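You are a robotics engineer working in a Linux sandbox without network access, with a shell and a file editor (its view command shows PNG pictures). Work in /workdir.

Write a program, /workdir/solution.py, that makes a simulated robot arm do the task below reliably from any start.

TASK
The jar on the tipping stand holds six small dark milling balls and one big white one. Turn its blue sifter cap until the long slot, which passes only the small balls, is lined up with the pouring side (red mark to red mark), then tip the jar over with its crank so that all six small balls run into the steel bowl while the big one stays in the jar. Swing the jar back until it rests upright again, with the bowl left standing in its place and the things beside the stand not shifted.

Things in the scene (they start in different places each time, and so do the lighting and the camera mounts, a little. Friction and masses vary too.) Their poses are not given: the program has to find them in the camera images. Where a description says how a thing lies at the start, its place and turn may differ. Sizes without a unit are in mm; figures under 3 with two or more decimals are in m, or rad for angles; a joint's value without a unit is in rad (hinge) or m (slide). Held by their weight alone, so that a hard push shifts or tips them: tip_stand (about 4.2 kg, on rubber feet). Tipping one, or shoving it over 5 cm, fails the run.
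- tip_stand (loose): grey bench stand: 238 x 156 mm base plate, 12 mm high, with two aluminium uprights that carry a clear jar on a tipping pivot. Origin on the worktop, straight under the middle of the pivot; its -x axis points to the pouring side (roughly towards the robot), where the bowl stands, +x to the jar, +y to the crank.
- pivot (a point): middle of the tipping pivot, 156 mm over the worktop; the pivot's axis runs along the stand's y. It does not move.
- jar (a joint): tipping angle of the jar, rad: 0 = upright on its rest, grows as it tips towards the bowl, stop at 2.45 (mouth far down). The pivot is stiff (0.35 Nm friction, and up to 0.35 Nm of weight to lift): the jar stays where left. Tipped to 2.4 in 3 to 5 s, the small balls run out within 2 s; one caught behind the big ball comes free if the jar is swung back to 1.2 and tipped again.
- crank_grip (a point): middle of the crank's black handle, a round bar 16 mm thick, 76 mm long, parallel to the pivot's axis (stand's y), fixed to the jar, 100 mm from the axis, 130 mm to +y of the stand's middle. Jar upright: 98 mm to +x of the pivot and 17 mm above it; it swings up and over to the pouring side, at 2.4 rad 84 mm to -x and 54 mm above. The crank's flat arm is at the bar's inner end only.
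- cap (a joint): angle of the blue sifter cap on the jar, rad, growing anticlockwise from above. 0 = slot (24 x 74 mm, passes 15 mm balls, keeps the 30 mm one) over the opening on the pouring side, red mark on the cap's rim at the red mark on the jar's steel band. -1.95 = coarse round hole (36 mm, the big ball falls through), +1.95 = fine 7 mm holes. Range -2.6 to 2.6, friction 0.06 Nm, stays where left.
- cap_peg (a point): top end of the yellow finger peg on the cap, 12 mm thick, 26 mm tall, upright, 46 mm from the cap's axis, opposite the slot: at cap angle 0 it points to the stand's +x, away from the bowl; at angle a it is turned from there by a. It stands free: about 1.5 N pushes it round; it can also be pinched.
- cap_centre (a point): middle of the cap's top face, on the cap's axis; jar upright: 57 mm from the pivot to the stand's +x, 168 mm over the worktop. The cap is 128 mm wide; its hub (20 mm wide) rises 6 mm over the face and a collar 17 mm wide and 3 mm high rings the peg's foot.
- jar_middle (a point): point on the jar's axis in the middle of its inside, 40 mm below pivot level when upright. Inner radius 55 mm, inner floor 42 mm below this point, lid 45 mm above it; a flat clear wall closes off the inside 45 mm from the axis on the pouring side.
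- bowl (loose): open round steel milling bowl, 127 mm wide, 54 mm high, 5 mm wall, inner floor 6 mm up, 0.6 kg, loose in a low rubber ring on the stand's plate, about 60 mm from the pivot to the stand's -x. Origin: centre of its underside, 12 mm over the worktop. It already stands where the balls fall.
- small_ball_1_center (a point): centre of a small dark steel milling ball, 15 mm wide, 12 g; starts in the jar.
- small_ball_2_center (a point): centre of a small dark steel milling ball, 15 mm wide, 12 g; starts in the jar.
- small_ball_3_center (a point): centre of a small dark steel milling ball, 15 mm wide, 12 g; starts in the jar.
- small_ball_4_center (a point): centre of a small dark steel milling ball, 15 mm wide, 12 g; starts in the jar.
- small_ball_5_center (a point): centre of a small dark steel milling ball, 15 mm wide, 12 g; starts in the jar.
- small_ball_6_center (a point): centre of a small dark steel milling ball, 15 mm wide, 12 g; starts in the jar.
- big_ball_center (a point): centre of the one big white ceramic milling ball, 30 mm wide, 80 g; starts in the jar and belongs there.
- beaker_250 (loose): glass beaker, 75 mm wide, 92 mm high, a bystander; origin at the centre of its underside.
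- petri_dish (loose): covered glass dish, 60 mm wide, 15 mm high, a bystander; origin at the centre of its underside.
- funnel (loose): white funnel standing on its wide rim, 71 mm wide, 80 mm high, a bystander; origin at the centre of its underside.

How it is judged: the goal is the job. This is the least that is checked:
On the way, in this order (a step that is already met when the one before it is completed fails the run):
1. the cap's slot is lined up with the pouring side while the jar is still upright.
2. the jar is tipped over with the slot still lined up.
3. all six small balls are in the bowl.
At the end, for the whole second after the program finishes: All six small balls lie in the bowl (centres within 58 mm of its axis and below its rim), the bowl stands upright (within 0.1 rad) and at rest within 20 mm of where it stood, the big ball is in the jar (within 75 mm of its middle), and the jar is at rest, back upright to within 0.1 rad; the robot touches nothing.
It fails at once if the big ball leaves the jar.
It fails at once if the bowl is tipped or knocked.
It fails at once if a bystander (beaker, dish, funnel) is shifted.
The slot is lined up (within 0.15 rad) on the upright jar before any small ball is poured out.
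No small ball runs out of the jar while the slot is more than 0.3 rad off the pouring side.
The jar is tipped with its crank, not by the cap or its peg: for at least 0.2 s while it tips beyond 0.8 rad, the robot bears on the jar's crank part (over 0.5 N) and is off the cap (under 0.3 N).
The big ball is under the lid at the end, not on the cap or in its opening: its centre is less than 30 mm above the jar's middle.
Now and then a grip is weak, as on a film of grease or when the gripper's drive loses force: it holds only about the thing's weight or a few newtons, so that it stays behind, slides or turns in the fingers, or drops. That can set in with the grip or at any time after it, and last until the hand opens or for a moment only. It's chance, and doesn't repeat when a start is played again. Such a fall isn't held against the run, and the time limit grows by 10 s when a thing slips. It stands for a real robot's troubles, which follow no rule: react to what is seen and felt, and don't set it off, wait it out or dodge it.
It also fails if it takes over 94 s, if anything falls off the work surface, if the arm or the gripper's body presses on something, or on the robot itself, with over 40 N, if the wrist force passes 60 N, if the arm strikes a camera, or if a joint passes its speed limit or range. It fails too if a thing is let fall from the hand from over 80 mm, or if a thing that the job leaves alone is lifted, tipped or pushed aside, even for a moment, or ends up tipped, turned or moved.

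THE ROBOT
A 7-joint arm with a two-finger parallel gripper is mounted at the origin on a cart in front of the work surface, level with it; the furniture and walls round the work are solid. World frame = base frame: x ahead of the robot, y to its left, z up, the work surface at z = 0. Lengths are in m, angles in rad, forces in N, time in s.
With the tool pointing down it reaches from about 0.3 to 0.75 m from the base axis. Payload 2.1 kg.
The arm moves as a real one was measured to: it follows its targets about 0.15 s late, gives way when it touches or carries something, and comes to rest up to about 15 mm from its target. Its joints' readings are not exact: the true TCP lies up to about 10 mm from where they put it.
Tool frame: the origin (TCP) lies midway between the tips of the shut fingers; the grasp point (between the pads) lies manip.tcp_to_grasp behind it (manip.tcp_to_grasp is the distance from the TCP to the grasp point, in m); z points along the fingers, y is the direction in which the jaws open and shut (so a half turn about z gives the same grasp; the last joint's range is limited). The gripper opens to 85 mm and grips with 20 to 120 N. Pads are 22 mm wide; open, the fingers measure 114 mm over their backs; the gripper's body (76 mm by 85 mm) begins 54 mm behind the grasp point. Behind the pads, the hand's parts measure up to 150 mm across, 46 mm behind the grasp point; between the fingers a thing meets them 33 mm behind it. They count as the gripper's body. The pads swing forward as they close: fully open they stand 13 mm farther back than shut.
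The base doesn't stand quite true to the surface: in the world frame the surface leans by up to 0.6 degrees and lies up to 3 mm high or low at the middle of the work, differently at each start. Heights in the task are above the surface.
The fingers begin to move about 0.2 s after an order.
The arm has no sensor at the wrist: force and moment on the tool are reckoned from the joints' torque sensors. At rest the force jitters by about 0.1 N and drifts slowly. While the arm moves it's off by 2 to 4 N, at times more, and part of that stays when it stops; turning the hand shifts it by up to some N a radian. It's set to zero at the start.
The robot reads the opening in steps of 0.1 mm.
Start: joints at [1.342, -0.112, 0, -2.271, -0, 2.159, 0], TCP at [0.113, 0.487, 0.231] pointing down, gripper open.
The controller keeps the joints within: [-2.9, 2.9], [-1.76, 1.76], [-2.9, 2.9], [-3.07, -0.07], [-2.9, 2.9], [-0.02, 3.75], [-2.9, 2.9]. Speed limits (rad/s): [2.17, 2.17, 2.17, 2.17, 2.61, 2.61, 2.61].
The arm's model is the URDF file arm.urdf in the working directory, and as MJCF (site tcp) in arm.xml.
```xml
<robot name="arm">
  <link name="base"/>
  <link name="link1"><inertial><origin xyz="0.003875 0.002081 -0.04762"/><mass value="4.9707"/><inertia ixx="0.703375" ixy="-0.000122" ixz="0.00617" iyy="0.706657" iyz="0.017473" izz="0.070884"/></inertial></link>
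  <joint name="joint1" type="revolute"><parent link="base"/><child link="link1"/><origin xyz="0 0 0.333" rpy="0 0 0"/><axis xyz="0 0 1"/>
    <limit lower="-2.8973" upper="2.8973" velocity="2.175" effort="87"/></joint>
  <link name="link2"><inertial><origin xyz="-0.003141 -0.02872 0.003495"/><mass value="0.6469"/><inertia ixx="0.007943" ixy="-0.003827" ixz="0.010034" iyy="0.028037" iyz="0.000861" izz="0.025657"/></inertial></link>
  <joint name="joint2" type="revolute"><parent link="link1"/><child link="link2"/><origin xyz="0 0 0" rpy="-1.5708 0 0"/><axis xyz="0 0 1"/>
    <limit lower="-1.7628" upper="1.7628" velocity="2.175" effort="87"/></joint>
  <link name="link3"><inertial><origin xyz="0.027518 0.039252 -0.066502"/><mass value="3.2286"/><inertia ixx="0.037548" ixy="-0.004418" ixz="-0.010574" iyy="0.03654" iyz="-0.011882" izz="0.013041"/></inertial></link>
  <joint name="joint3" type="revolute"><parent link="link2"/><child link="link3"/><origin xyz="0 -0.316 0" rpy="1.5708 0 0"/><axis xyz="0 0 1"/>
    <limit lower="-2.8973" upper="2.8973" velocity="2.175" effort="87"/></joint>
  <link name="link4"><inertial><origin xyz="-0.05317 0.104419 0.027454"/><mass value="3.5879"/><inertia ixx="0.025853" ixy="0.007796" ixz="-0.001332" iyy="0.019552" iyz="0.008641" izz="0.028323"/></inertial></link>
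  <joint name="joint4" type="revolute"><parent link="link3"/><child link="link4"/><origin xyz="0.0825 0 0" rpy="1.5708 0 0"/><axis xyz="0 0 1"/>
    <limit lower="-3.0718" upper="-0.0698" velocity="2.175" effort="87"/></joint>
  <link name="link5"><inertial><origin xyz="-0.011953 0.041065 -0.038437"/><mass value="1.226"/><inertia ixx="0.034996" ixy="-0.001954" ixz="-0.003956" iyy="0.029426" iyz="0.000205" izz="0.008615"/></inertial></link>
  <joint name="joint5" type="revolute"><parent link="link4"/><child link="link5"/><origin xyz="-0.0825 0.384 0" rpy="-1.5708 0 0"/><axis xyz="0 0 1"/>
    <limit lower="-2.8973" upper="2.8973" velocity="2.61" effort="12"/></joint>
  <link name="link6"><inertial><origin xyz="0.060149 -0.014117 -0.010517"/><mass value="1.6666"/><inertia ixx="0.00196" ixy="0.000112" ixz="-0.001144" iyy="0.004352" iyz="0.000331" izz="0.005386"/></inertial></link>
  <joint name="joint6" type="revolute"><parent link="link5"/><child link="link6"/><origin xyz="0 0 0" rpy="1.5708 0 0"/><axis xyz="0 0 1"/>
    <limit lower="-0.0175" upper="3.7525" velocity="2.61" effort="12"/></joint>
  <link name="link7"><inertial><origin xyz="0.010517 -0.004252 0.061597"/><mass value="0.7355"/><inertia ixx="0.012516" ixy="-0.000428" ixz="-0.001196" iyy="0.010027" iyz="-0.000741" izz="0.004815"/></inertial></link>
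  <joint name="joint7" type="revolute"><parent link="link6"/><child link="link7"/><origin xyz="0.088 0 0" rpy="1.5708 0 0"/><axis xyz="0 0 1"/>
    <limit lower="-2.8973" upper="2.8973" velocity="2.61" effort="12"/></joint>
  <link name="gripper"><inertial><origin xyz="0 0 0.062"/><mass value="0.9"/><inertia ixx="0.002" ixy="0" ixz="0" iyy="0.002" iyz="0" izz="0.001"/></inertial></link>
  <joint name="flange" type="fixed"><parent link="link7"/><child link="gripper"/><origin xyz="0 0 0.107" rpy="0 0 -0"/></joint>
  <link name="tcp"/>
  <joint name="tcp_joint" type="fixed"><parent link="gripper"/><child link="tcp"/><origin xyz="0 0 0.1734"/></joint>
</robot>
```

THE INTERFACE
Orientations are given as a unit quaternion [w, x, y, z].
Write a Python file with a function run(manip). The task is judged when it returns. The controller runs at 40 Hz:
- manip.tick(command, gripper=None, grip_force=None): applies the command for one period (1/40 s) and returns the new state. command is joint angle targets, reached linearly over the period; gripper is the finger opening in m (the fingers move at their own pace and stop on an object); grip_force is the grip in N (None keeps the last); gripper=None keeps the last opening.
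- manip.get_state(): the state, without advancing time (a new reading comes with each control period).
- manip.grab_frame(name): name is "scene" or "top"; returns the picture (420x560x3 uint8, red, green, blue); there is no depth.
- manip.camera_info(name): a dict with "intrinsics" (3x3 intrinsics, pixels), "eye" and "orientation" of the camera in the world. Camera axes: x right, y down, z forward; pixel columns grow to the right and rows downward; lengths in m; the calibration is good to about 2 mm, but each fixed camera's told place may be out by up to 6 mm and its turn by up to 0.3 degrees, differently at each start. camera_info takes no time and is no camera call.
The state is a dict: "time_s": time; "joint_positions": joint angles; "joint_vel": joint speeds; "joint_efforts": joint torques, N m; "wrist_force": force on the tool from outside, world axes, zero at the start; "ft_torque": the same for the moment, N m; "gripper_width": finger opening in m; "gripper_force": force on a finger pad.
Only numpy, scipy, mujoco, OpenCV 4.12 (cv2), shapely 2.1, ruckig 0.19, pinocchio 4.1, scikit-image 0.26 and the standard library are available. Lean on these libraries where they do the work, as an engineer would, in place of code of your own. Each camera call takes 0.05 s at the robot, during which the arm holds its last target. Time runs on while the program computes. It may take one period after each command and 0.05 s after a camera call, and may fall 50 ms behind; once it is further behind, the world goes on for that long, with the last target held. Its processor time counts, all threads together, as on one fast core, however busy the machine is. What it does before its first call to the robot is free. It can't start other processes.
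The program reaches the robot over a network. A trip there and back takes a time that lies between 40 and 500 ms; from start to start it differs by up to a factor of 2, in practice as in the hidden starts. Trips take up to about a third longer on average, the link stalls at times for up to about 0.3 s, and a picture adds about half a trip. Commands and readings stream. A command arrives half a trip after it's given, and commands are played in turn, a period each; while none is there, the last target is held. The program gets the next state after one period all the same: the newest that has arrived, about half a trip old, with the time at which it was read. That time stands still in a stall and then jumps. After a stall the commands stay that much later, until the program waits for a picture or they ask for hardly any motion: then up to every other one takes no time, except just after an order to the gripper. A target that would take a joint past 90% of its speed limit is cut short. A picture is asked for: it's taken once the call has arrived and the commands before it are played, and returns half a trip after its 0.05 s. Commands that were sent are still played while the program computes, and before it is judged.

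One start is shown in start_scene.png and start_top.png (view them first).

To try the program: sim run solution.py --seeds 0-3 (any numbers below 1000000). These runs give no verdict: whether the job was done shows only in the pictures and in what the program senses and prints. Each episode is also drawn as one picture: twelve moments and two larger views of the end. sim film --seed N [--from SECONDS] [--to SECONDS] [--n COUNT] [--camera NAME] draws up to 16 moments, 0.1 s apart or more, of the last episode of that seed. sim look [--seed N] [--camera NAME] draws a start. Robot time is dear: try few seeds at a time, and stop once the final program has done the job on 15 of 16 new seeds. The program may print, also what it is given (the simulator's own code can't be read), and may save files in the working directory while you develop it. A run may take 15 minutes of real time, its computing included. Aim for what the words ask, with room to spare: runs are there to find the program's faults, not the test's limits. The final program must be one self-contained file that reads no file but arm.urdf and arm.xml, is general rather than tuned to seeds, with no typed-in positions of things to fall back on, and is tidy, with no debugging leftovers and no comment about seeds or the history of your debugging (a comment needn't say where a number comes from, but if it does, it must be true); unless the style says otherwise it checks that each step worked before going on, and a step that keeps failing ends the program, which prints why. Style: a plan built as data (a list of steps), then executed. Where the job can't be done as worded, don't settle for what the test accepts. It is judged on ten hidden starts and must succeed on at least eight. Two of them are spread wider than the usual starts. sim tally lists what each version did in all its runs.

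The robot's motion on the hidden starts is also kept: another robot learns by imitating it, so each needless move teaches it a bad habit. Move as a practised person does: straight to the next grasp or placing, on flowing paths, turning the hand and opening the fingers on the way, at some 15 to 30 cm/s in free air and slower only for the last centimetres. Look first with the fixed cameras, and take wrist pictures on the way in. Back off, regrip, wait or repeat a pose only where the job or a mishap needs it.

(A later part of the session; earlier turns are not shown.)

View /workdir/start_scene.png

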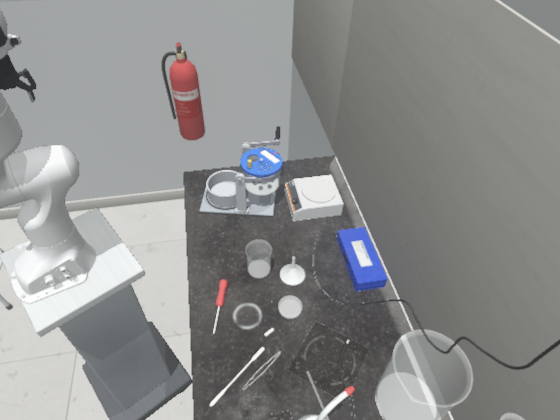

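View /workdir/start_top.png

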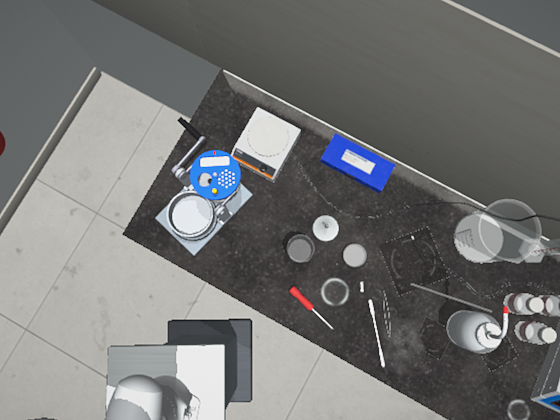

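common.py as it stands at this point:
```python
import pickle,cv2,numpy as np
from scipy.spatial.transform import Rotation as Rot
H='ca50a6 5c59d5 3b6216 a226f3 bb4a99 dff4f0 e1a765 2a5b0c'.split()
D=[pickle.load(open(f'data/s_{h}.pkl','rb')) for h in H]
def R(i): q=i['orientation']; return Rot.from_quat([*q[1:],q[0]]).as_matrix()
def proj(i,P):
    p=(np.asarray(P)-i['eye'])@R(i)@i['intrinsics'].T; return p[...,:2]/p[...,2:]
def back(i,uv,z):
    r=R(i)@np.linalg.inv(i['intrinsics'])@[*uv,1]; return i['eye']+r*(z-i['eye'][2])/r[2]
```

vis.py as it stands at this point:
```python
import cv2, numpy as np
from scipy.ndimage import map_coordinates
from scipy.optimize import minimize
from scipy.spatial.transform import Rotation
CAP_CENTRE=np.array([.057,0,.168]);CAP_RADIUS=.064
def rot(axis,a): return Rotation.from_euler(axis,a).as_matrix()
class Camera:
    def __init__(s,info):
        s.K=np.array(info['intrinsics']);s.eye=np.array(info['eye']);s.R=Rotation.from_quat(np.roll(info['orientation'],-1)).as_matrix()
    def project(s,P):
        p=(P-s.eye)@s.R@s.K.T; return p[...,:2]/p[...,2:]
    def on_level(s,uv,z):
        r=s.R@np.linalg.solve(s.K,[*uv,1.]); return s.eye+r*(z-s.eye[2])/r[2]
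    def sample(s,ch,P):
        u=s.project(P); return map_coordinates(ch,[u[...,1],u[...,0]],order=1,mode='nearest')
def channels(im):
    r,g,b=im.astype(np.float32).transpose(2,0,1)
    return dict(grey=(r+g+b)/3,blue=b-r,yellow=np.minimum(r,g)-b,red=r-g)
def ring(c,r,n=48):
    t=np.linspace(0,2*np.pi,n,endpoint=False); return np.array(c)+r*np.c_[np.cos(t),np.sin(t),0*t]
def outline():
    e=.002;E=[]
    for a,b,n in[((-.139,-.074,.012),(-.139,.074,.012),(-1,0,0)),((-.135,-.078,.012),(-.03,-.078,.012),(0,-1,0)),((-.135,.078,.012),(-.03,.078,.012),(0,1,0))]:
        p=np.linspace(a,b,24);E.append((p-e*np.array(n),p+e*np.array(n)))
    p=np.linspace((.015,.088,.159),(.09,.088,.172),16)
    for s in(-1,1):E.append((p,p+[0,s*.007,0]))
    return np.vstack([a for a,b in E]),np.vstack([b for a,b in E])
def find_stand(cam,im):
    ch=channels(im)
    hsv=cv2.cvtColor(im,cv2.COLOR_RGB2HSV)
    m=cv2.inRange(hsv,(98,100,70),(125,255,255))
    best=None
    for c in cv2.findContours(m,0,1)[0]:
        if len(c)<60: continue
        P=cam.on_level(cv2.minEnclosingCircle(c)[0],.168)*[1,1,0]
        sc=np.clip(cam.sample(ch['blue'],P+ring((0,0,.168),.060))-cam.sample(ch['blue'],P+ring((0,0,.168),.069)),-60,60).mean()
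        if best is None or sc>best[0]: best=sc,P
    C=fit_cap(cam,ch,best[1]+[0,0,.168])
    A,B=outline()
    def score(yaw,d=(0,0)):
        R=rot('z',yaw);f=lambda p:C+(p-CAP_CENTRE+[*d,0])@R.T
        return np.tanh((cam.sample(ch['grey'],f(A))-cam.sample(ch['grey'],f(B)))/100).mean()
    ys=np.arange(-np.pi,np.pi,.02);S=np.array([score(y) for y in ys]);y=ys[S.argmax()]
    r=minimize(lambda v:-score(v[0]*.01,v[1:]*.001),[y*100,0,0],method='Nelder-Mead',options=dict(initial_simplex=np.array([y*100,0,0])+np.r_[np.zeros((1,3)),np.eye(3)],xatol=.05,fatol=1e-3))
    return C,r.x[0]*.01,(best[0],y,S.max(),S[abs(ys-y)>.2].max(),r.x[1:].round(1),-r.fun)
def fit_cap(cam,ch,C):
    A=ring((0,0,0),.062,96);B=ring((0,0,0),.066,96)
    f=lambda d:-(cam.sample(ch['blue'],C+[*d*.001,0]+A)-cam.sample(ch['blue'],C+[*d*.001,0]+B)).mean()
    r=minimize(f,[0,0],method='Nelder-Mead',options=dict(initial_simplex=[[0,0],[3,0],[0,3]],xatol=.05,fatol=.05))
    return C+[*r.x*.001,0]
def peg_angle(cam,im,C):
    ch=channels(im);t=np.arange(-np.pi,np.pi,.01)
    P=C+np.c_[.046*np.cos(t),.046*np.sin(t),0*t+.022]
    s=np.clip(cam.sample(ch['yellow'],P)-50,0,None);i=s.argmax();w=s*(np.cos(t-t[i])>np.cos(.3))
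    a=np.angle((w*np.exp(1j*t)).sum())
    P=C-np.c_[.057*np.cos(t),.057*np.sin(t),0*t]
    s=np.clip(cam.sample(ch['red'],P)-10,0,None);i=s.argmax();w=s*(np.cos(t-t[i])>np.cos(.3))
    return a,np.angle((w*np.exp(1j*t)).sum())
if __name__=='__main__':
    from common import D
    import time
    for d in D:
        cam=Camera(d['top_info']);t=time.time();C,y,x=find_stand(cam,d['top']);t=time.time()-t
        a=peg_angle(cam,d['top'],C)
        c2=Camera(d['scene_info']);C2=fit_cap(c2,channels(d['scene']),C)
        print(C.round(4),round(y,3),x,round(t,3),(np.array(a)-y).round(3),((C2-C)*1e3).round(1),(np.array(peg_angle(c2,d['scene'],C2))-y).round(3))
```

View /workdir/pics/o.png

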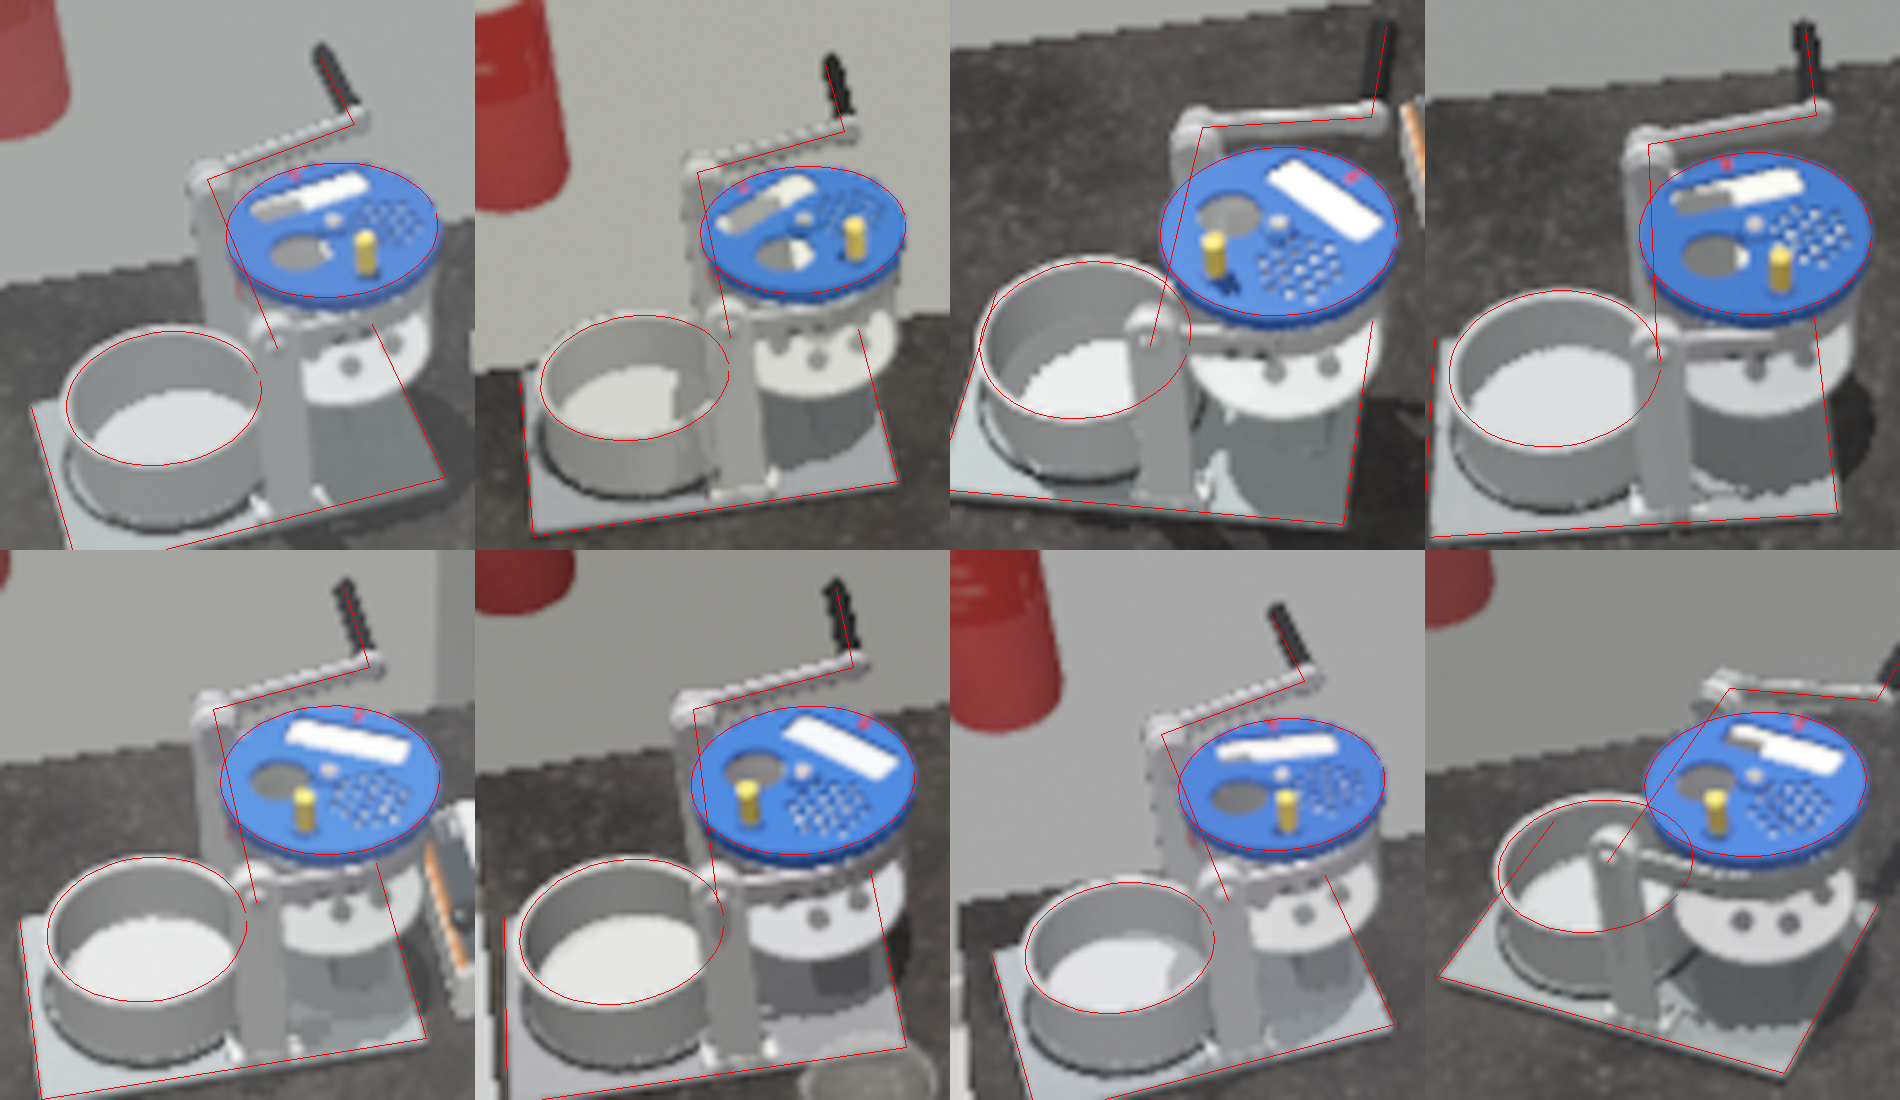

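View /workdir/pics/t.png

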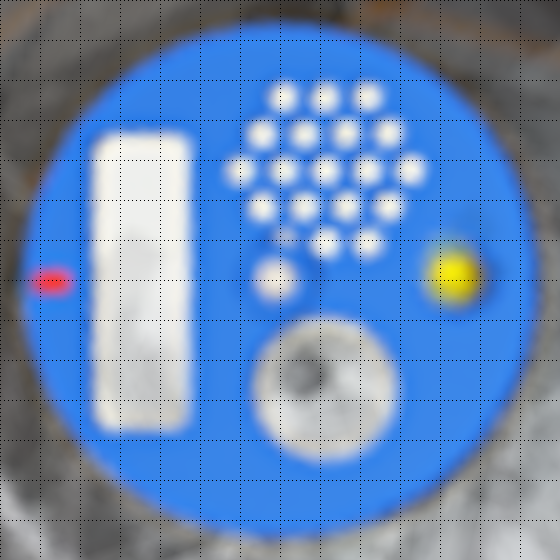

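```bash
cd /workdir; cat > solution.py <<'E'
"""Line up the sifter cap by its peg, pour the small balls with the crank, swing the jar back.

The two fixed cameras locate the stand. One picture of the hand above the peg, and the
pinch on the peg itself, tie the cameras' view to the arm's own inexact coordinates.
"""
from dataclasses import dataclass, replace
from typing import Callable

import cv2
import mujoco
import numpy as np
import ruckig
import shapely
from scipy.interpolate import BSpline
from scipy.ndimage import map_coordinates
from scipy.optimize import minimize
from scipy.spatial.transform import Rotation

PERIOD = 1 / 40
LAST_RETRY_TIME = 76.0
UP = np.array([0.0, 0.0, 1.0])

# The stand, in its own frame.
PIVOT = np.array([0.0, 0.0, 0.156])
CAP_CENTRE = np.array([0.057, 0.0, 0.168])
CRANK_GRIP = np.array([0.098, 0.130, 0.173])
CRANK_ARM_Y = 0.088
PLATE_FRONT, PLATE_BACK, PLATE_SIDE, PLATE_TOP = -0.139, 0.099, 0.078, 0.012
BOWL_FLOOR = np.array([-0.060, 0.0, 0.018])
BOWL_DEPTH, BOWL_INNER_RADIUS, BOWL_WALL = 0.048, 0.0585, 0.005
BALL_RADIUS, SMALL_BALLS = 0.0075, 6
BAR_THICKNESS = 0.016

# The cap, in its own frame (x towards the peg).
CAP_RADIUS, CAP_THICKNESS = 0.064, 0.006
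PEG_ORBIT, PEG_HEIGHT, PEG_THICKNESS = 0.046, 0.026, 0.012
SLOT_OUTER, SLOT_INNER, SLOT_HALF_LENGTH = -0.0465, -0.0225, 0.037
HOLE_CENTRE, HOLE_RADIUS = np.array([0.0113, -0.0273, 0.0]), 0.018

# How the job is done.
GRIP_FORCE = 20.0           # light, so that the bar can turn between the pads
OPENING = 0.042
FORCE_LIMIT = 25.0
PEG_HOVER = 0.050           # fingertips over the cap's face, for the picture of the hand
PEG_PINCH = 0.011           # fingertips over the cap's face, holding the peg
CAP_LEAD = 0.07             # the arm gives way, so the turn is aimed this much further
CAP_TOLERANCE = 0.06
BAR_DEPTH = 0.021           # the bar's axis behind the fingertips
POUR_ANGLE = 2.4
POUR_LEAD = 0.08
POUR_TIME = 1.5
REST_LEAD = 0.05
UPRIGHT_TOLERANCE = 0.05
PITCH_PER_TIP = 0.27        # share of the jar's turn that the hand follows


class StepFailed(Exception):
    """A step did not work; its recovery may put that right."""


class JobFailed(Exception):
    """A step kept failing."""


def require(condition, complaint):
    if not condition:
        raise StepFailed(complaint)


# ---------------------------------------------------------------- geometry

def rotation(axis, angle):
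    return Rotation.from_euler(axis, angle).as_matrix()


def wrap(angle):
    return (angle + np.pi) % (2 * np.pi) - np.pi


def heading(angle):
    angle = np.asarray(angle, float)
    return np.stack([np.cos(angle), np.sin(angle), np.zeros_like(angle)], axis=-1)


def ring(centre, radius, count=48):
    return centre + radius * heading(np.linspace(0, 2 * np.pi, count, endpoint=False))


def tipped(points, jar_angle):
    """Where points of the upright jar lie in the stand's frame once it is tipped."""
    return PIVOT + (points - PIVOT) @ rotation("y", -jar_angle).T


@dataclass(frozen=True)
class Stand:
    """The stand's place, given by the centre of the upright jar's cap and by its yaw."""
    cap: np.ndarray
    yaw: float

    def to_world(self, points):
        return self.cap + (points - CAP_CENTRE) @ rotation("z", self.yaw).T

    def shifted(self, shift):
        return replace(self, cap=self.cap + shift)


@dataclass(frozen=True)
class Pose:
    """A downward tool pose: yaw of the tool's x axis, then a pitch about that axis."""
    position: np.ndarray
    yaw: float
    pitch: float = 0.0

    @property
    def matrix(self):
        return rotation("z", self.yaw) @ rotation("x", np.pi + self.pitch)

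    def shifted(self, shift):
        return replace(self, position=self.position + shift)

    def backed_off(self, distance):
        return self.shifted(-distance * self.matrix[:, 2])


# ---------------------------------------------------------------- vision

class Picture:
    """One frame with its camera's calibration and the channels that the fits use."""

    def __init__(self, image, info):
        self.image = image
        self.intrinsics = np.asarray(info["intrinsics"])
        self.eye = np.asarray(info["eye"])
        self.axes = Rotation.from_quat(np.roll(info["orientation"], -1)).as_matrix()
        red, green, blue = cv2.split(image.astype(np.float32))
        self.light = np.log(cv2.max(cv2.max(red, green), blue) + 10)
        self.blue = np.clip((blue - red) / (blue + 40), 0, 1)
        self.yellow = np.clip((cv2.min(red, green) - blue) / (green + 40) - 0.2, 0, 1)

    def project(self, points):
        rays = (points - self.eye) @ self.axes @ self.intrinsics.T
        return rays[..., :2] / rays[..., 2:]

    def on_level(self, pixel, height):
        ray = self.axes @ np.linalg.solve(self.intrinsics, [*pixel, 1.0])
        return self.eye + ray * (height - self.eye[2]) / ray[2]

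    def sample(self, channel, points):
        return sample_pixels(channel, self.project(points))

    def outline(self, points):
        return shapely.multipoints(self.project(points)).convex_hull


def sample_pixels(channel, pixels):
    return map_coordinates(channel, [pixels[..., 1], pixels[..., 0]], order=1, mode="nearest")


def border_pixels(shape, margin):
    """Points a pixel apart along a shape's border, moved outwards by margin pixels."""
    border = shape.buffer(margin, quad_segs=2).boundary
    return shapely.get_coordinates(shapely.line_interpolate_point(border, np.arange(0, border.length)))


def maximise(score, steps):
    """The small change of parameters, on the scale of steps, that scores best; and its score."""
    steps = np.asarray(steps)
    simplex = np.vstack([np.zeros(len(steps)), np.eye(len(steps))])
    best = minimize(lambda x: -score(x * steps), simplex[0], method="Nelder-Mead",
                    options={"initial_simplex": simplex, "xatol": 0.03, "fatol": 1e-3})
    return best.x * steps, -best.fun


def straight_edge(start, end, outward, count=20):
    """Pairs of points just inside and just outside an edge."""
    points = np.linspace(start, end, count)
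    return np.stack([points - outward, points + outward])


def stand_edges():
    """Light-to-dark edges of the plate and the crank's arm, as point pairs in the stand's frame."""
    dx, dy = np.array([0.002, 0, 0]), np.array([0, 0.002, 0])
    edges = [straight_edge((PLATE_FRONT, -0.074, PLATE_TOP), (PLATE_FRONT, 0.074, PLATE_TOP), -dx),
             straight_edge((0.03, -PLATE_SIDE, PLATE_TOP), (PLATE_BACK, -PLATE_SIDE, PLATE_TOP), -dy, 12)]
    for side in (-1, 1):
        y = side * PLATE_SIDE
        edges.append(straight_edge((PLATE_FRONT, y, PLATE_TOP), (-0.03, y, PLATE_TOP), side * dy))
        y = CRANK_ARM_Y + side * 0.0035
        edges.append(straight_edge((0.015, y, 0.159), (0.09, y, 0.172), side * 1.75 * dy, 12))
    return np.concatenate(edges, axis=1)


def cap_edges():
    """Blue-to-open edges of the slot and the coarse hole, as point pairs in the cap's frame."""
    dx, dy = np.array([0.002, 0, 0]), np.array([0, 0.002, 0])
    end = SLOT_HALF_LENGTH
    return np.concatenate([
        straight_edge((SLOT_OUTER, -end, 0), (SLOT_OUTER, end, 0), dx, 30),
        straight_edge((SLOT_INNER, -end, 0), (SLOT_INNER, end, 0), -dx, 30),
        straight_edge((SLOT_OUTER, end, 0), (SLOT_INNER, end, 0), -dy, 10),
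        straight_edge((SLOT_OUTER, -end, 0), (SLOT_INNER, -end, 0), dy, 10),
        np.stack([ring(HOLE_CENTRE, HOLE_RADIUS + margin, 30) for margin in (0.002, -0.002)])], axis=1)


def cap_rim():
    """The cap's upper and lower rim about the centre of its face."""
    return np.vstack([ring(-depth * UP, CAP_RADIUS, 32) for depth in (0, CAP_THICKNESS)])


def fit_cap_centre(picture, guess):
    """The centre of the upright jar's cap as this camera sees it, and the contrast of its rim."""
    outline = picture.outline(guess + cap_rim())
    inside, outside = border_pixels(outline, -0.8), border_pixels(outline, 0.8)
    shift, contrast = best_shift(picture.blue, inside, outside, reach=10)
    return picture.on_level(picture.project(guess) + shift, guess[2]), contrast


def best_shift(channel, high, low, reach):
    """The pixel shift that puts the points high on high values and low on low ones."""
    shift = np.zeros(2)
    for count, step in ((reach, 1.0), (5, 0.15)):
        shifts = shift + step * np.mgrid[-count:count + 1, -count:count + 1].reshape(2, -1).T
        contrast = (sample_pixels(channel, high + shifts[:, None]).mean(axis=1)
                    - sample_pixels(channel, low + shifts[:, None]).mean(axis=1))
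        shift = shifts[contrast.argmax()]
    return shift, contrast.max()


def find_cap(picture):
    """The centre of the blue disc that has the cap's size."""
    mask = (picture.blue > 0.3).astype(np.uint8)
    blobs = cv2.findContours(mask, cv2.RETR_EXTERNAL, cv2.CHAIN_APPROX_NONE)[0]
    fits = [fit_cap_centre(picture, picture.on_level(cv2.minEnclosingCircle(blob)[0], CAP_CENTRE[2]))
            for blob in blobs if cv2.contourArea(blob) > 500]
    fits = [fit for fit in fits if find_peg(picture, fit[0]) is not None]
    require(fits, "no blue cap with a yellow peg in sight")
    return max(fits, key=lambda fit: fit[1])[0]


def find_peg(picture, cap):
    """The world direction of the peg from the cap's axis, or None if it is not seen."""
    angles = np.arange(-np.pi, np.pi, 0.02)
    yellow = picture.sample(picture.yellow, cap + PEG_ORBIT * heading(angles) + 0.8 * PEG_HEIGHT * UP)
    if yellow.max() < 0.08:
        return None
    near = np.abs(wrap(angles - angles[yellow.argmax()])) < 0.3
    return np.angle(np.sum(yellow * near * np.exp(1j * angles)))


def find_yaw(pictures, caps):
    """The stand's yaw from the edges of its plate and crank in all pictures."""
    edges = stand_edges()

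    def contrast(picture, stand):
        inside, outside = picture.sample(picture.light, stand.to_world(edges))
        return np.tanh(inside - outside).mean()

    def score(yaw, shifts):
        return np.mean([contrast(picture, Stand(cap + [*shift, 0], yaw))
                        for picture, cap, shift in zip(pictures, caps, shifts)])

    still = np.zeros((len(pictures), 2))
    rough = max(np.arange(-np.pi, np.pi, 0.025), key=lambda yaw: score(yaw, still))
    change, best = maximise(lambda x: score(rough + x[0], x[1:].reshape(-1, 2)), [0.01] + [0.001] * still.size)
    require(best > 0.15, "the stand's plate and crank are not recognised")
    return rough + change[0]


def find_cap_angle(picture, stand):
    """The angle of the upright jar's cap, from its slot and coarse hole."""
    edges = cap_edges()

    def score(angle, shift=(0, 0)):
        points = stand.cap + [*shift, 0] + edges @ rotation("z", stand.yaw + angle).T
        blue, hole = picture.sample(picture.blue, points)
        return np.mean(blue - hole)

    rough = max(np.arange(-2.7, 2.7, 0.04), key=score)
    change, best = maximise(lambda x: score(rough + x[0], x[1:]), [0.02, 0.001, 0.001])
    require(best > 0.08, "the cap's slot is not recognised")
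    return rough + change[0]


def find_jar_angle(picture, stand):
    """The jar's tipping angle, from the outline of its blue cap."""
    rim = CAP_CENTRE + cap_rim()

    def score(angle):
        outline = picture.outline(stand.to_world(tipped(rim, angle)))
        inside, outside = (sample_pixels(picture.blue, border_pixels(outline, margin)) for margin in (-0.8, 0.8))
        return inside.mean() - outside.mean()

    rough = max(np.arange(0, 2.48, 0.04), key=score)
    angle = max(rough + np.arange(-0.04, 0.041, 0.01), key=score)
    require(score(angle) > 0.04, "the jar's cap is not recognised")
    return angle


def gripper_parts(width):
    """Corner points of the gripper's convex parts in the tool frame, at a given opening."""
    def slab(points, radius, half_thickness):
        return np.array([(x, y + radius * np.cos(turn), radius * np.sin(turn) - back)
                         for y, back in points for turn in np.arange(6) * np.pi / 3
                         for x in (-half_thickness, half_thickness)])

    hinge, drive, link = np.array([0.0132, 0.1017]), np.array([0.0306, 0.1077]), 0.0575
    swing = np.arcsin((width / 2 - 0.0055) / link)
    knuckle = hinge + link * np.array([np.sin(swing), -np.cos(swing)])
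    elbow = drive + 0.0318 * np.array([np.cos(0.57 - swing), -np.sin(0.57 - swing)])
    heel = knuckle + [0.018, 0.0065]
    tip = np.array([width / 2, knuckle[1] - 0.0445])
    finger = [slab([hinge, knuckle], 0.0045, 0.015),
              slab([drive, elbow], 0.001, 0.0105),
              slab([elbow, heel], 0.005, 0.012),
              slab([heel, knuckle, tip + [0.009, 0.036]], 0.0015, 0.008),
              slab(tip + [[0, 0], [0.009, 0], [0, 0.0375], [0.013, 0.0375]], 0, 0.011)]
    body = np.vstack([ring(-0.173 * UP, 0.0365, 16), ring(-0.118 * UP, 0.0365, 16),
                      slab([(-0.0295, 0.108), (0.0295, 0.108)], 0.006, 0.015),
                      slab([(-0.016, 0.09), (0.016, 0.09)], 0.006, 0.025)])
    return finger + [part * [1, -1, 1] for part in finger] + [body]


def find_hand(picture, position, axes, width):
    """The pixel shift of the black gripper from where the joints' readings put it."""
    def outline(points):
        return picture.outline(position + points @ axes.T)

    white_flange = np.vstack([ring(-back * UP, 0.036, 24) for back in (0.1734, 0.2)])
    black = shapely.union_all([outline(part) for part in gripper_parts(width)]) - outline(white_flange)
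    shift, contrast = best_shift(picture.light, border_pixels(black, 0.7), border_pixels(black, -0.7), reach=10)
    require(contrast > 0.15, "the hand is not recognised")
    return shift


def count_balls(picture, stand):
    return 6


class Offset:
    """Kalman estimate of the shift from the cameras' coordinates to the arm's."""

    def __init__(self):
        self.value = np.zeros(3)
        self.covariance = np.diag([0.006, 0.006, 0.003]) ** 2

    def observe(self, rows, measured, noise):
        rows = np.atleast_2d(rows)
        spread = rows @ self.covariance @ rows.T + noise ** 2 * np.eye(len(rows))
        gain = self.covariance @ rows.T @ np.linalg.inv(spread)
        self.value = self.value + gain @ (measured - rows @ self.value)
        self.covariance = (np.eye(3) - gain @ rows) @ self.covariance


# ---------------------------------------------------------------- motion

def progress(length, speed, acceleration):
    """Shares of the way at each control period of a smooth move from rest to rest."""
    request, trajectory = ruckig.InputParameter(1), ruckig.Trajectory(1)
    request.current_position, request.target_position = [0.0], [max(length, 1e-4)]
    request.max_velocity, request.max_acceleration = [speed], [acceleration]
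    request.max_jerk = [5 * acceleration]
    ruckig.Ruckig(1).calculate(request, trajectory)
    times = np.linspace(0, trajectory.duration, int(trajectory.duration / PERIOD) + 2)[1:]
    return [trajectory.at_time(time)[0][0] / request.target_position[0] for time in times]


def ease(share):
    share = np.clip(share, 0, 1)
    return share * share * (3 - 2 * share)


class Arm:
    """Streams tool poses to the robot and watches the force on the way."""

    def __init__(self, manip):
        self.manip = manip
        self.model = mujoco.MjModel.from_xml_path("arm.xml")
        self.data = mujoco.MjData(self.model)
        self.state = manip.get_state()
        self.joints = np.array(self.state["joint_positions"])
        position, axes = self.forward(self.joints)
        self.pose = Pose(position, np.arctan2(axes[1, 0], axes[0, 0]))
        self.opening = self.width

    @property
    def width(self):
        return self.state["gripper_width"]

    def measured(self):
        """The tool's position and axes by the joints' readings."""
        return self.forward(self.state["joint_positions"])

    def forward(self, joints):
        self.data.qpos[:] = joints
        mujoco.mj_kinematics(self.model, self.data)
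        return self.data.site_xpos[0].copy(), self.data.site_xmat[0].reshape(3, 3).copy()

    def inverse(self, pose):
        """Joints for a pose close to the last target, with the elbow kept up; None if out of reach."""
        joints, goal, jacobian = self.joints.copy(), pose.matrix, np.zeros((6, 7))
        low, high = self.model.jnt_range.T
        for _ in range(20):
            position, axes = self.forward(joints)
            error = np.r_[pose.position - position, Rotation.from_matrix(goal @ axes.T).as_rotvec()]
            if np.abs(error).max() < 1e-5:
                return joints if np.all((joints > low + 0.04) & (joints < high - 0.04)) else None
            mujoco.mj_comPos(self.model, self.data)
            mujoco.mj_jacSite(self.model, self.data, jacobian[:3], jacobian[3:], 0)
            posture = -0.1 * joints * np.eye(7)[2]
            joints += posture + np.linalg.lstsq(jacobian, error - jacobian @ posture, rcond=None)[0]
        return None

    def tick(self, pose):
        if pose is not self.pose:
            joints = self.inverse(pose)
            require(joints is not None, "the path leaves the arm's reach")
            self.joints, self.pose = joints, pose
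        self.state = self.manip.tick(self.joints, self.opening, GRIP_FORCE)

    def look(self, camera):
        picture = Picture(self.manip.grab_frame(camera), self.manip.camera_info(camera))
        self.state = self.manip.get_state()
        return picture

    def hold(self, duration, until=lambda: False):
        """Keep still for a time, or until a condition is met; says whether it was."""
        for _ in range(round(duration / PERIOD)):
            self.tick(self.pose)
            if until():
                return True
        return False

    def follow(self, path, shares, watch=lambda: None):
        """Run along path(share), fading out any gap between its start and the present target."""
        gap = self.pose.position - path(0.0).position
        limit = max(FORCE_LIMIT, np.linalg.norm(self.state["wrist_force"]) + 5)
        for share in shares:
            self.tick(path(share).shifted(gap * (1 - ease(3 * share))))
            require(np.linalg.norm(self.state["wrist_force"]) < limit, "the hand meets too much force")
            watch()

    def move(self, goal, via=(), speed=0.28, acceleration=0.6):
        """Move to a pose on a smooth curve that rounds off the corners via, turning on the way."""
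        start = self.pose
        corners = np.array([start.position, *via, goal.position])
        degree = min(2, len(corners) - 1)
        knots = np.r_[[0] * degree, np.linspace(0, 1, len(corners) - degree + 1), [1] * degree]
        curve = BSpline(knots, corners, degree)(np.linspace(0, 1, 400))
        travelled = np.r_[0, np.cumsum(np.linalg.norm(np.diff(curve, axis=0), axis=1))]

        def path(share):
            position = np.array([np.interp(share * travelled[-1], travelled, axis) for axis in curve.T])
            turned = ease(share)
            return Pose(position, start.yaw + turned * (goal.yaw - start.yaw),
                        start.pitch + turned * (goal.pitch - start.pitch))

        turn = max(abs(goal.yaw - start.yaw), abs(goal.pitch - start.pitch))
        self.follow(path, progress(max(travelled[-1], 0.25 * turn), speed, acceleration))

    def pinch(self, thickness, name):
        self.opening = 0.0
        self.hold(2.5, until=lambda: self.width < thickness / 2 or (
            self.width < thickness + 0.003 and self.state["gripper_force"] > 0.7 * GRIP_FORCE))
        self.hold(0.1)
        self.check_grip(thickness, name)

    def check_grip(self, thickness, name):
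        require(abs(self.width - thickness) < 0.005, f"the {name} is not between the pads")

    def let_go(self):
        """Open the fingers, and wait until they have begun to part."""
        if self.opening < OPENING:
            self.opening, shut = OPENING, self.width
            self.hold(1.5, until=lambda: self.width > min(shut + 0.001, OPENING - 0.005))


# ---------------------------------------------------------------- the job

class Job:
    """The steps of the job and what is known so far. Each step checks its own result."""

    def __init__(self, manip):
        self.arm = Arm(manip)
        self.offset = Offset()
        self.seen = {}              # the stand as each camera sees it
        self.nominal = None         # the stand between the cameras' opinions
        self.side = None            # +1 or -1: the tool's x axis along the stand's y, or against it
        self.cap_angle = None
        self.jar_angle = 0.0
        self.shortfall = np.zeros(3)    # how far the arm stops from its target when lowered
        self.crank_stand = None     # the stand, placed so that its bar lies where it was gripped

    @property
    def stand(self):
        """The stand in the arm's coordinates."""
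        return self.nominal.shifted(self.offset.value)

    def survey(self):
        pictures = {name: self.arm.look(name) for name in ("top", "scene")}
        top_cap = find_cap(pictures["top"])
        scene_cap, contrast = fit_cap_centre(pictures["scene"], top_cap)
        require(contrast > 0.1, "the two cameras disagree about the cap")
        yaw = find_yaw(list(pictures.values()), [top_cap, scene_cap])
        self.seen = {"top": Stand(top_cap, yaw), "scene": Stand(scene_cap, yaw)}
        self.nominal = Stand(0.6 * top_cap + 0.4 * scene_cap, yaw)
        self.cap_angle = find_cap_angle(pictures["top"], self.seen["top"])
        require(abs(wrap(find_peg(pictures["top"], top_cap) - yaw - self.cap_angle)) < 0.2,
                "the peg is not opposite the slot")
        self.side = min((1, -1), key=self.wrist_turn)

    def wrist_turn(self, side):
        """The last joint's widest turn during the job, with the hand this way round."""
        bearing = np.arctan2(self.nominal.cap[1], self.nominal.cap[0])
        return max(abs(bearing - self.nominal.yaw - angle - side * np.pi / 2) for angle in (self.cap_angle, 0))

    def peg_pose(self, height):
        """The hand on the peg's axis, with the jaws along the cap's radius."""
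        direction = self.stand.yaw + self.cap_angle
        return Pose(self.stand.cap + PEG_ORBIT * heading(direction) + height * UP,
                    direction + self.side * np.pi / 2)

    def crank_pose(self, stand, jar_angle):
        """The hand on the crank's bar; it leans back as the bar comes over."""
        bar = stand.to_world(tipped(CRANK_GRIP, jar_angle))
        pose = Pose(bar, stand.yaw + self.side * np.pi / 2, -self.side * PITCH_PER_TIP * jar_angle)
        return pose.backed_off(-BAR_DEPTH)

    def reach_over_peg(self):
        hover = self.peg_pose(PEG_HOVER)
        way = hover.position - self.arm.pose.position
        rise = 0.07 * min(1.0, np.linalg.norm(way) / 0.3) * UP
        self.arm.opening = OPENING
        self.arm.move(hover, via=[hover.position - 0.75 * way + rise, hover.position - 0.1 * way + rise])
        self.arm.hold(0.1)
        picture = self.arm.look("scene")
        position, axes = self.arm.measured()
        self.shortfall = hover.position - position
        shift = find_hand(picture, position, axes, self.arm.width)
        pixels_per_metre = (picture.project(position + 0.001 * np.eye(3)) - picture.project(position)).T / 0.001
        camera_error = self.seen["scene"].cap - self.nominal.cap
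        self.offset.observe(pixels_per_metre, pixels_per_metre @ camera_error - shift, noise=0.5)

    def pinch_peg(self):
        target = self.peg_pose(PEG_PINCH).shifted(self.shortfall)
        self.arm.move(target, via=[target.position + 0.025 * UP], speed=0.1, acceleration=0.3)
        self.arm.pinch(PEG_THICKNESS, "peg")
        radius = heading(self.stand.yaw + self.cap_angle)
        self.offset.observe(radius, radius @ (self.arm.measured()[0] - self.nominal.cap) - PEG_ORBIT, noise=0.002)

    def turn_cap(self):
        axis, yaw = self.stand.cap, self.arm.pose.yaw
        lever = self.arm.measured()[0] - axis
        lever[2] = self.arm.pose.position[2] - axis[2]
        turn = -self.cap_angle - np.sign(self.cap_angle) * CAP_LEAD
        self.arm.follow(lambda share: Pose(axis + rotation("z", share * turn) @ lever, yaw + share * turn),
                        progress(abs(turn), 1.4, 3.0), watch=lambda: self.arm.check_grip(PEG_THICKNESS, "peg"))
        self.arm.hold(0.15)
        self.cap_angle = find_cap_angle(self.arm.look("scene"), self.seen["scene"])

    def trim_cap(self):
        """Close what is left of the gap between the marks."""
        for _ in range(2):
            if abs(self.cap_angle) < CAP_TOLERANCE:
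                return
            self.turn_cap()
        require(abs(self.cap_angle) < CAP_TOLERANCE, f"the slot is {self.cap_angle:.2f} rad off")

    def leave_peg(self):
        self.arm.let_go()
        height = self.stand.cap[2] + PEG_HOVER
        self.arm.move(self.arm.pose.shifted((height - self.arm.pose.position[2]) * UP))
        self.cap_angle = find_cap_angle(self.arm.look("scene"), self.seen["scene"])

    def grip_crank(self):
        self.arm.let_go()
        target = self.crank_pose(self.stand, self.jar_angle).shifted(self.shortfall)
        above = target.backed_off(0.065).position
        start = self.arm.pose.position
        lifted = np.array([*start[:2], max(start[2] + 0.005, above[2])])
        self.arm.move(target, via=[lifted, above, target.backed_off(0.03).position], speed=0.2)
        self.arm.pinch(BAR_THICKNESS, "crank's bar")
        position, axes = self.arm.measured()
        bar = position - BAR_DEPTH * axes[:, 2]
        self.crank_stand = self.stand.shifted(bar - self.stand.to_world(tipped(CRANK_GRIP, self.jar_angle)))

    def leave_crank(self):
        self.arm.let_go()
        self.arm.move(self.arm.pose.backed_off(0.06))
        self.jar_angle = find_jar_angle(self.arm.look("scene"), self.seen["scene"])

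    def swing(self, goal, speed):
        start, self.jar_angle = self.jar_angle, goal
        self.arm.follow(lambda share: self.crank_pose(self.crank_stand, start + share * (goal - start)),
                        progress(abs(goal - start), speed, 2 * speed),
                        watch=lambda: self.arm.check_grip(BAR_THICKNESS, "crank's bar"))

    def pour(self):
        self.swing(POUR_ANGLE + POUR_LEAD, speed=0.8)
        self.arm.hold(POUR_TIME - 0.5)
        reached = find_jar_angle(self.arm.look("scene"), self.seen["scene"])
        require(reached > POUR_ANGLE - 0.15, f"the jar only tipped to {reached:.2f} rad")

    def swing_back(self):
        self.swing(-REST_LEAD, speed=1.1)
        self.arm.hold(0.15)
        reached = find_jar_angle(self.arm.look("scene"), self.seen["scene"])
        require(reached < UPRIGHT_TOLERANCE, f"the jar is still tipped by {reached:.2f} rad")

    def check_bowl(self):
        count = count_balls(self.arm.look("top"), self.seen["top"])
        require(count >= SMALL_BALLS, f"only {count} balls are seen in the bowl")

    def withdraw(self):
        self.leave_crank()
        require(self.jar_angle < UPRIGHT_TOLERANCE, f"the jar is tipped by {self.jar_angle:.2f} rad")


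@dataclass(frozen=True)
class Step:
    name: str
    action: Callable[[], None]
    recovery: tuple = ()        # steps to take before trying again
    attempts: int = 3


def build_plan(job):
    leave_peg = Step("let go of the peg and look again", job.leave_peg)
    leave_crank = Step("let go of the crank and look again", job.leave_crank)
    reach = Step("reach over the peg and locate the hand", job.reach_over_peg)
    pinch = Step("pinch the peg", job.pinch_peg, (leave_peg, reach))
    grip = Step("grip the crank", job.grip_crank, (leave_crank,))
    pour = Step("tip the jar", job.pour, (leave_crank, grip), attempts=4)
    swing_back = Step("swing the jar back", job.swing_back, (leave_crank, grip))
    return [
        Step("find the stand", job.survey),
        reach,
        pinch,
        Step("turn the cap", job.turn_cap, (leave_peg, pinch)),
        Step("match the marks", job.trim_cap, (leave_peg, pinch)),
        grip,
        pour,
        swing_back,
        Step("count the balls in the bowl", job.check_bowl, (pour, swing_back), attempts=4),
        Step("withdraw", job.withdraw, (grip, swing_back)),
    ]


def execute(steps, clock):
    for step in steps:
        for attempt in range(1, step.attempts + 1):
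            try:
                step.action()
                break
            except StepFailed as failure:
                if attempt == step.attempts or clock() > LAST_RETRY_TIME:
                    raise JobFailed(f"could not {step.name} in {attempt} tries: {failure}") from None
                print(f"{step.name}: {failure}; trying again")
            execute(step.recovery, clock)


def run(manip):
    job = Job(manip)
    try:
        execute(build_plan(job), clock=lambda: job.arm.state["time_s"])
        print("done: six small balls in the bowl, jar upright")
    except JobFailed as failure:
        print(f"stopped: {failure}")
        job.arm.let_go()
        job.arm.hold(0.5)
E
cat > wrap.py <<'E'

import pickle as _pk, time as _tm
_run=run
class _Proxy:
    def __init__(s,m): s.m=m; s.L=[]; s.F=[]
    def __getattr__(s,k): return getattr(s.m,k)
    def tick(s,q,g=None,f=None):
        st=s.m.tick(q,g,f); s.L.append((np.array(q),g,st)); return st
    def grab_frame(s,n):
        im=s.m.grab_frame(n); s.F.append((n,len(s.L),im,s.m.get_state())); return im
def run(manip):
    np.set_printoptions(precision=1,suppress=True)
    P=_Proxy(manip);J=[];ev=[]
    def deco(name):
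        f=getattr(Job,name)
        def g(self,*a,**k):
            J[:]=[self];n0=len(P.L)
            try: f(self,*a,**k)
            finally:
              if self.nominal is not None:
                R=rotation('z',self.nominal.yaw);p=self.arm.measured()[0]
                fm=max([np.linalg.norm(l[2]['wrist_force']) for l in P.L[n0:]]+[0])
                ev.append((name,n0,len(P.L)))
                print(f"{self.arm.state['time_s']:5.1f} {name:14s} cap {self.cap_angle:.3f} off",self.offset.value@R*1e3,'tcp',((p-self.stand.cap)@R+CAP_CENTRE)*1e3,'err',(p-self.arm.pose.position)@R*1e3,'F',self.arm.state['wrist_force']@R,f'max {fm:.1f} w {self.arm.width*1e3:.1f}')
        setattr(Job,name,g)
    for n in('survey','reach_over_peg','pinch_peg','turn_cap','leave_peg','grip_crank','pour','swing_back','leave_crank'): deco(n)
    for n in('find_jar_angle','count_balls'):
        def mk(f,n):
            def g(*a): v=f(*a);print('     ',n,np.round(v,3));return v
            return g
        globals()[n]=mk(globals()[n],n)
    try: _run(P)
    finally:
        if 'EXTRA' in globals(): EXTRA(P,J[0])
        for n in('top','scene'):P.grab_frame(n)
        j=J[0];tag='%d_%d'%(j.nominal.cap[0]*1e3,-j.nominal.cap[1]*1e3);print('tag',tag,'yaw',round(j.nominal.yaw,3))
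        _pk.dump(dict(L=P.L,F=P.F,ev=ev,info={n:manip.camera_info(n) for n in('top','scene')},seen={k:(v.cap,v.yaw) for k,v in j.seen.items()},stand=(j.stand.cap,j.stand.yaw)),open(f'data/r_{tag}.pkl','wb'))
E
cat > t1.py <<'E'
from common import D
from solution import *
import time
class M:
    def __init__(s,d):s.d=d
    def get_state(s):return s.d['state']
    def grab_frame(s,n):return s.d[n]
    def camera_info(s,n):return s.d[n+'_info']
for d in D:
    j=Job(M(d));t=time.time();j.survey();t=time.time()-t;p=j.arm.look('scene')
    t2=time.time();ja=find_jar_angle(p,j.seen['scene']);t2=time.time()-t2
    print(j.nominal,((j.seen['scene'].cap-j.seen['top'].cap)*1e3).round(1),round(j.cap_angle,3),round(find_cap_angle(p,j.seen['scene']),3),ja,j.side,round(t,2),round(t2,2))
print(j.crank_pose(j.stand,2.4).matrix[:,2]@rotation('z',j.stand.yaw))
E
python3 t1.py
```

```text
Stand(cap=array([ 0.57647622, -0.15899098,  0.168     ]), yaw=np.float64(-0.4111698212264195)) [-1.6  6.1  0. ] -1.422 -1.423 0.010000000000000009 1 0.07 0.02
Stand(cap=array([ 0.61390547, -0.07506004,  0.168     ]), yaw=np.float64(-0.5285473913692418)) [ 3.7 -8.1  0. ] -0.946 -0.942 6.938893903907228e-18 1 0.06 0.02
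Stand(cap=array([ 0.45929339, -0.31308314,  0.168     ]), yaw=np.float64(-0.8173453836963386)) [-10.5   1.8   0. ] -2.239 -2.242 6.938893903907228e-18 1 0.05 0.02
Stand(cap=array([ 0.47678386, -0.27345033,  0.168     ]), yaw=np.float64(-0.579682153784341)) [-2.2  1.7  0. ] -1.342 -1.325 0.010000000000000009 1 0.06 0.02
Stand(cap=array([ 0.56453478, -0.21245886,  0.168     ]), yaw=np.float64(-0.5141009617413841)) [1.6 2.6 0. ] -2.068 -2.056 6.938893903907228e-18 1 0.06 0.02
Stand(cap=array([ 0.51294284, -0.1881875 ,  0.168     ]), yaw=np.float64(-0.5684142199949179)) [-0.4 -0.5  0. ] -2.37 -2.356 0.010000000000000009 1 0.06 0.02
Stand(cap=array([ 0.59180705, -0.09062641,  0.168     ]), yaw=np.float64(-0.407710560650993)) [3.2 8.2 0. ] -1.75 -1.763 0.010000000000000009 1 0.06 0.02
Stand(cap=array([ 0.52378453, -0.20692964,  0.168     ]), yaw=np.float64(-1.1171413152746814)) [-2.   2.8  0. ] -1.628 -1.626 -0.04 1 0.06 0.03
[ 6.03593029e-01 -4.98527124e-17 -7.97292578e-01]
```

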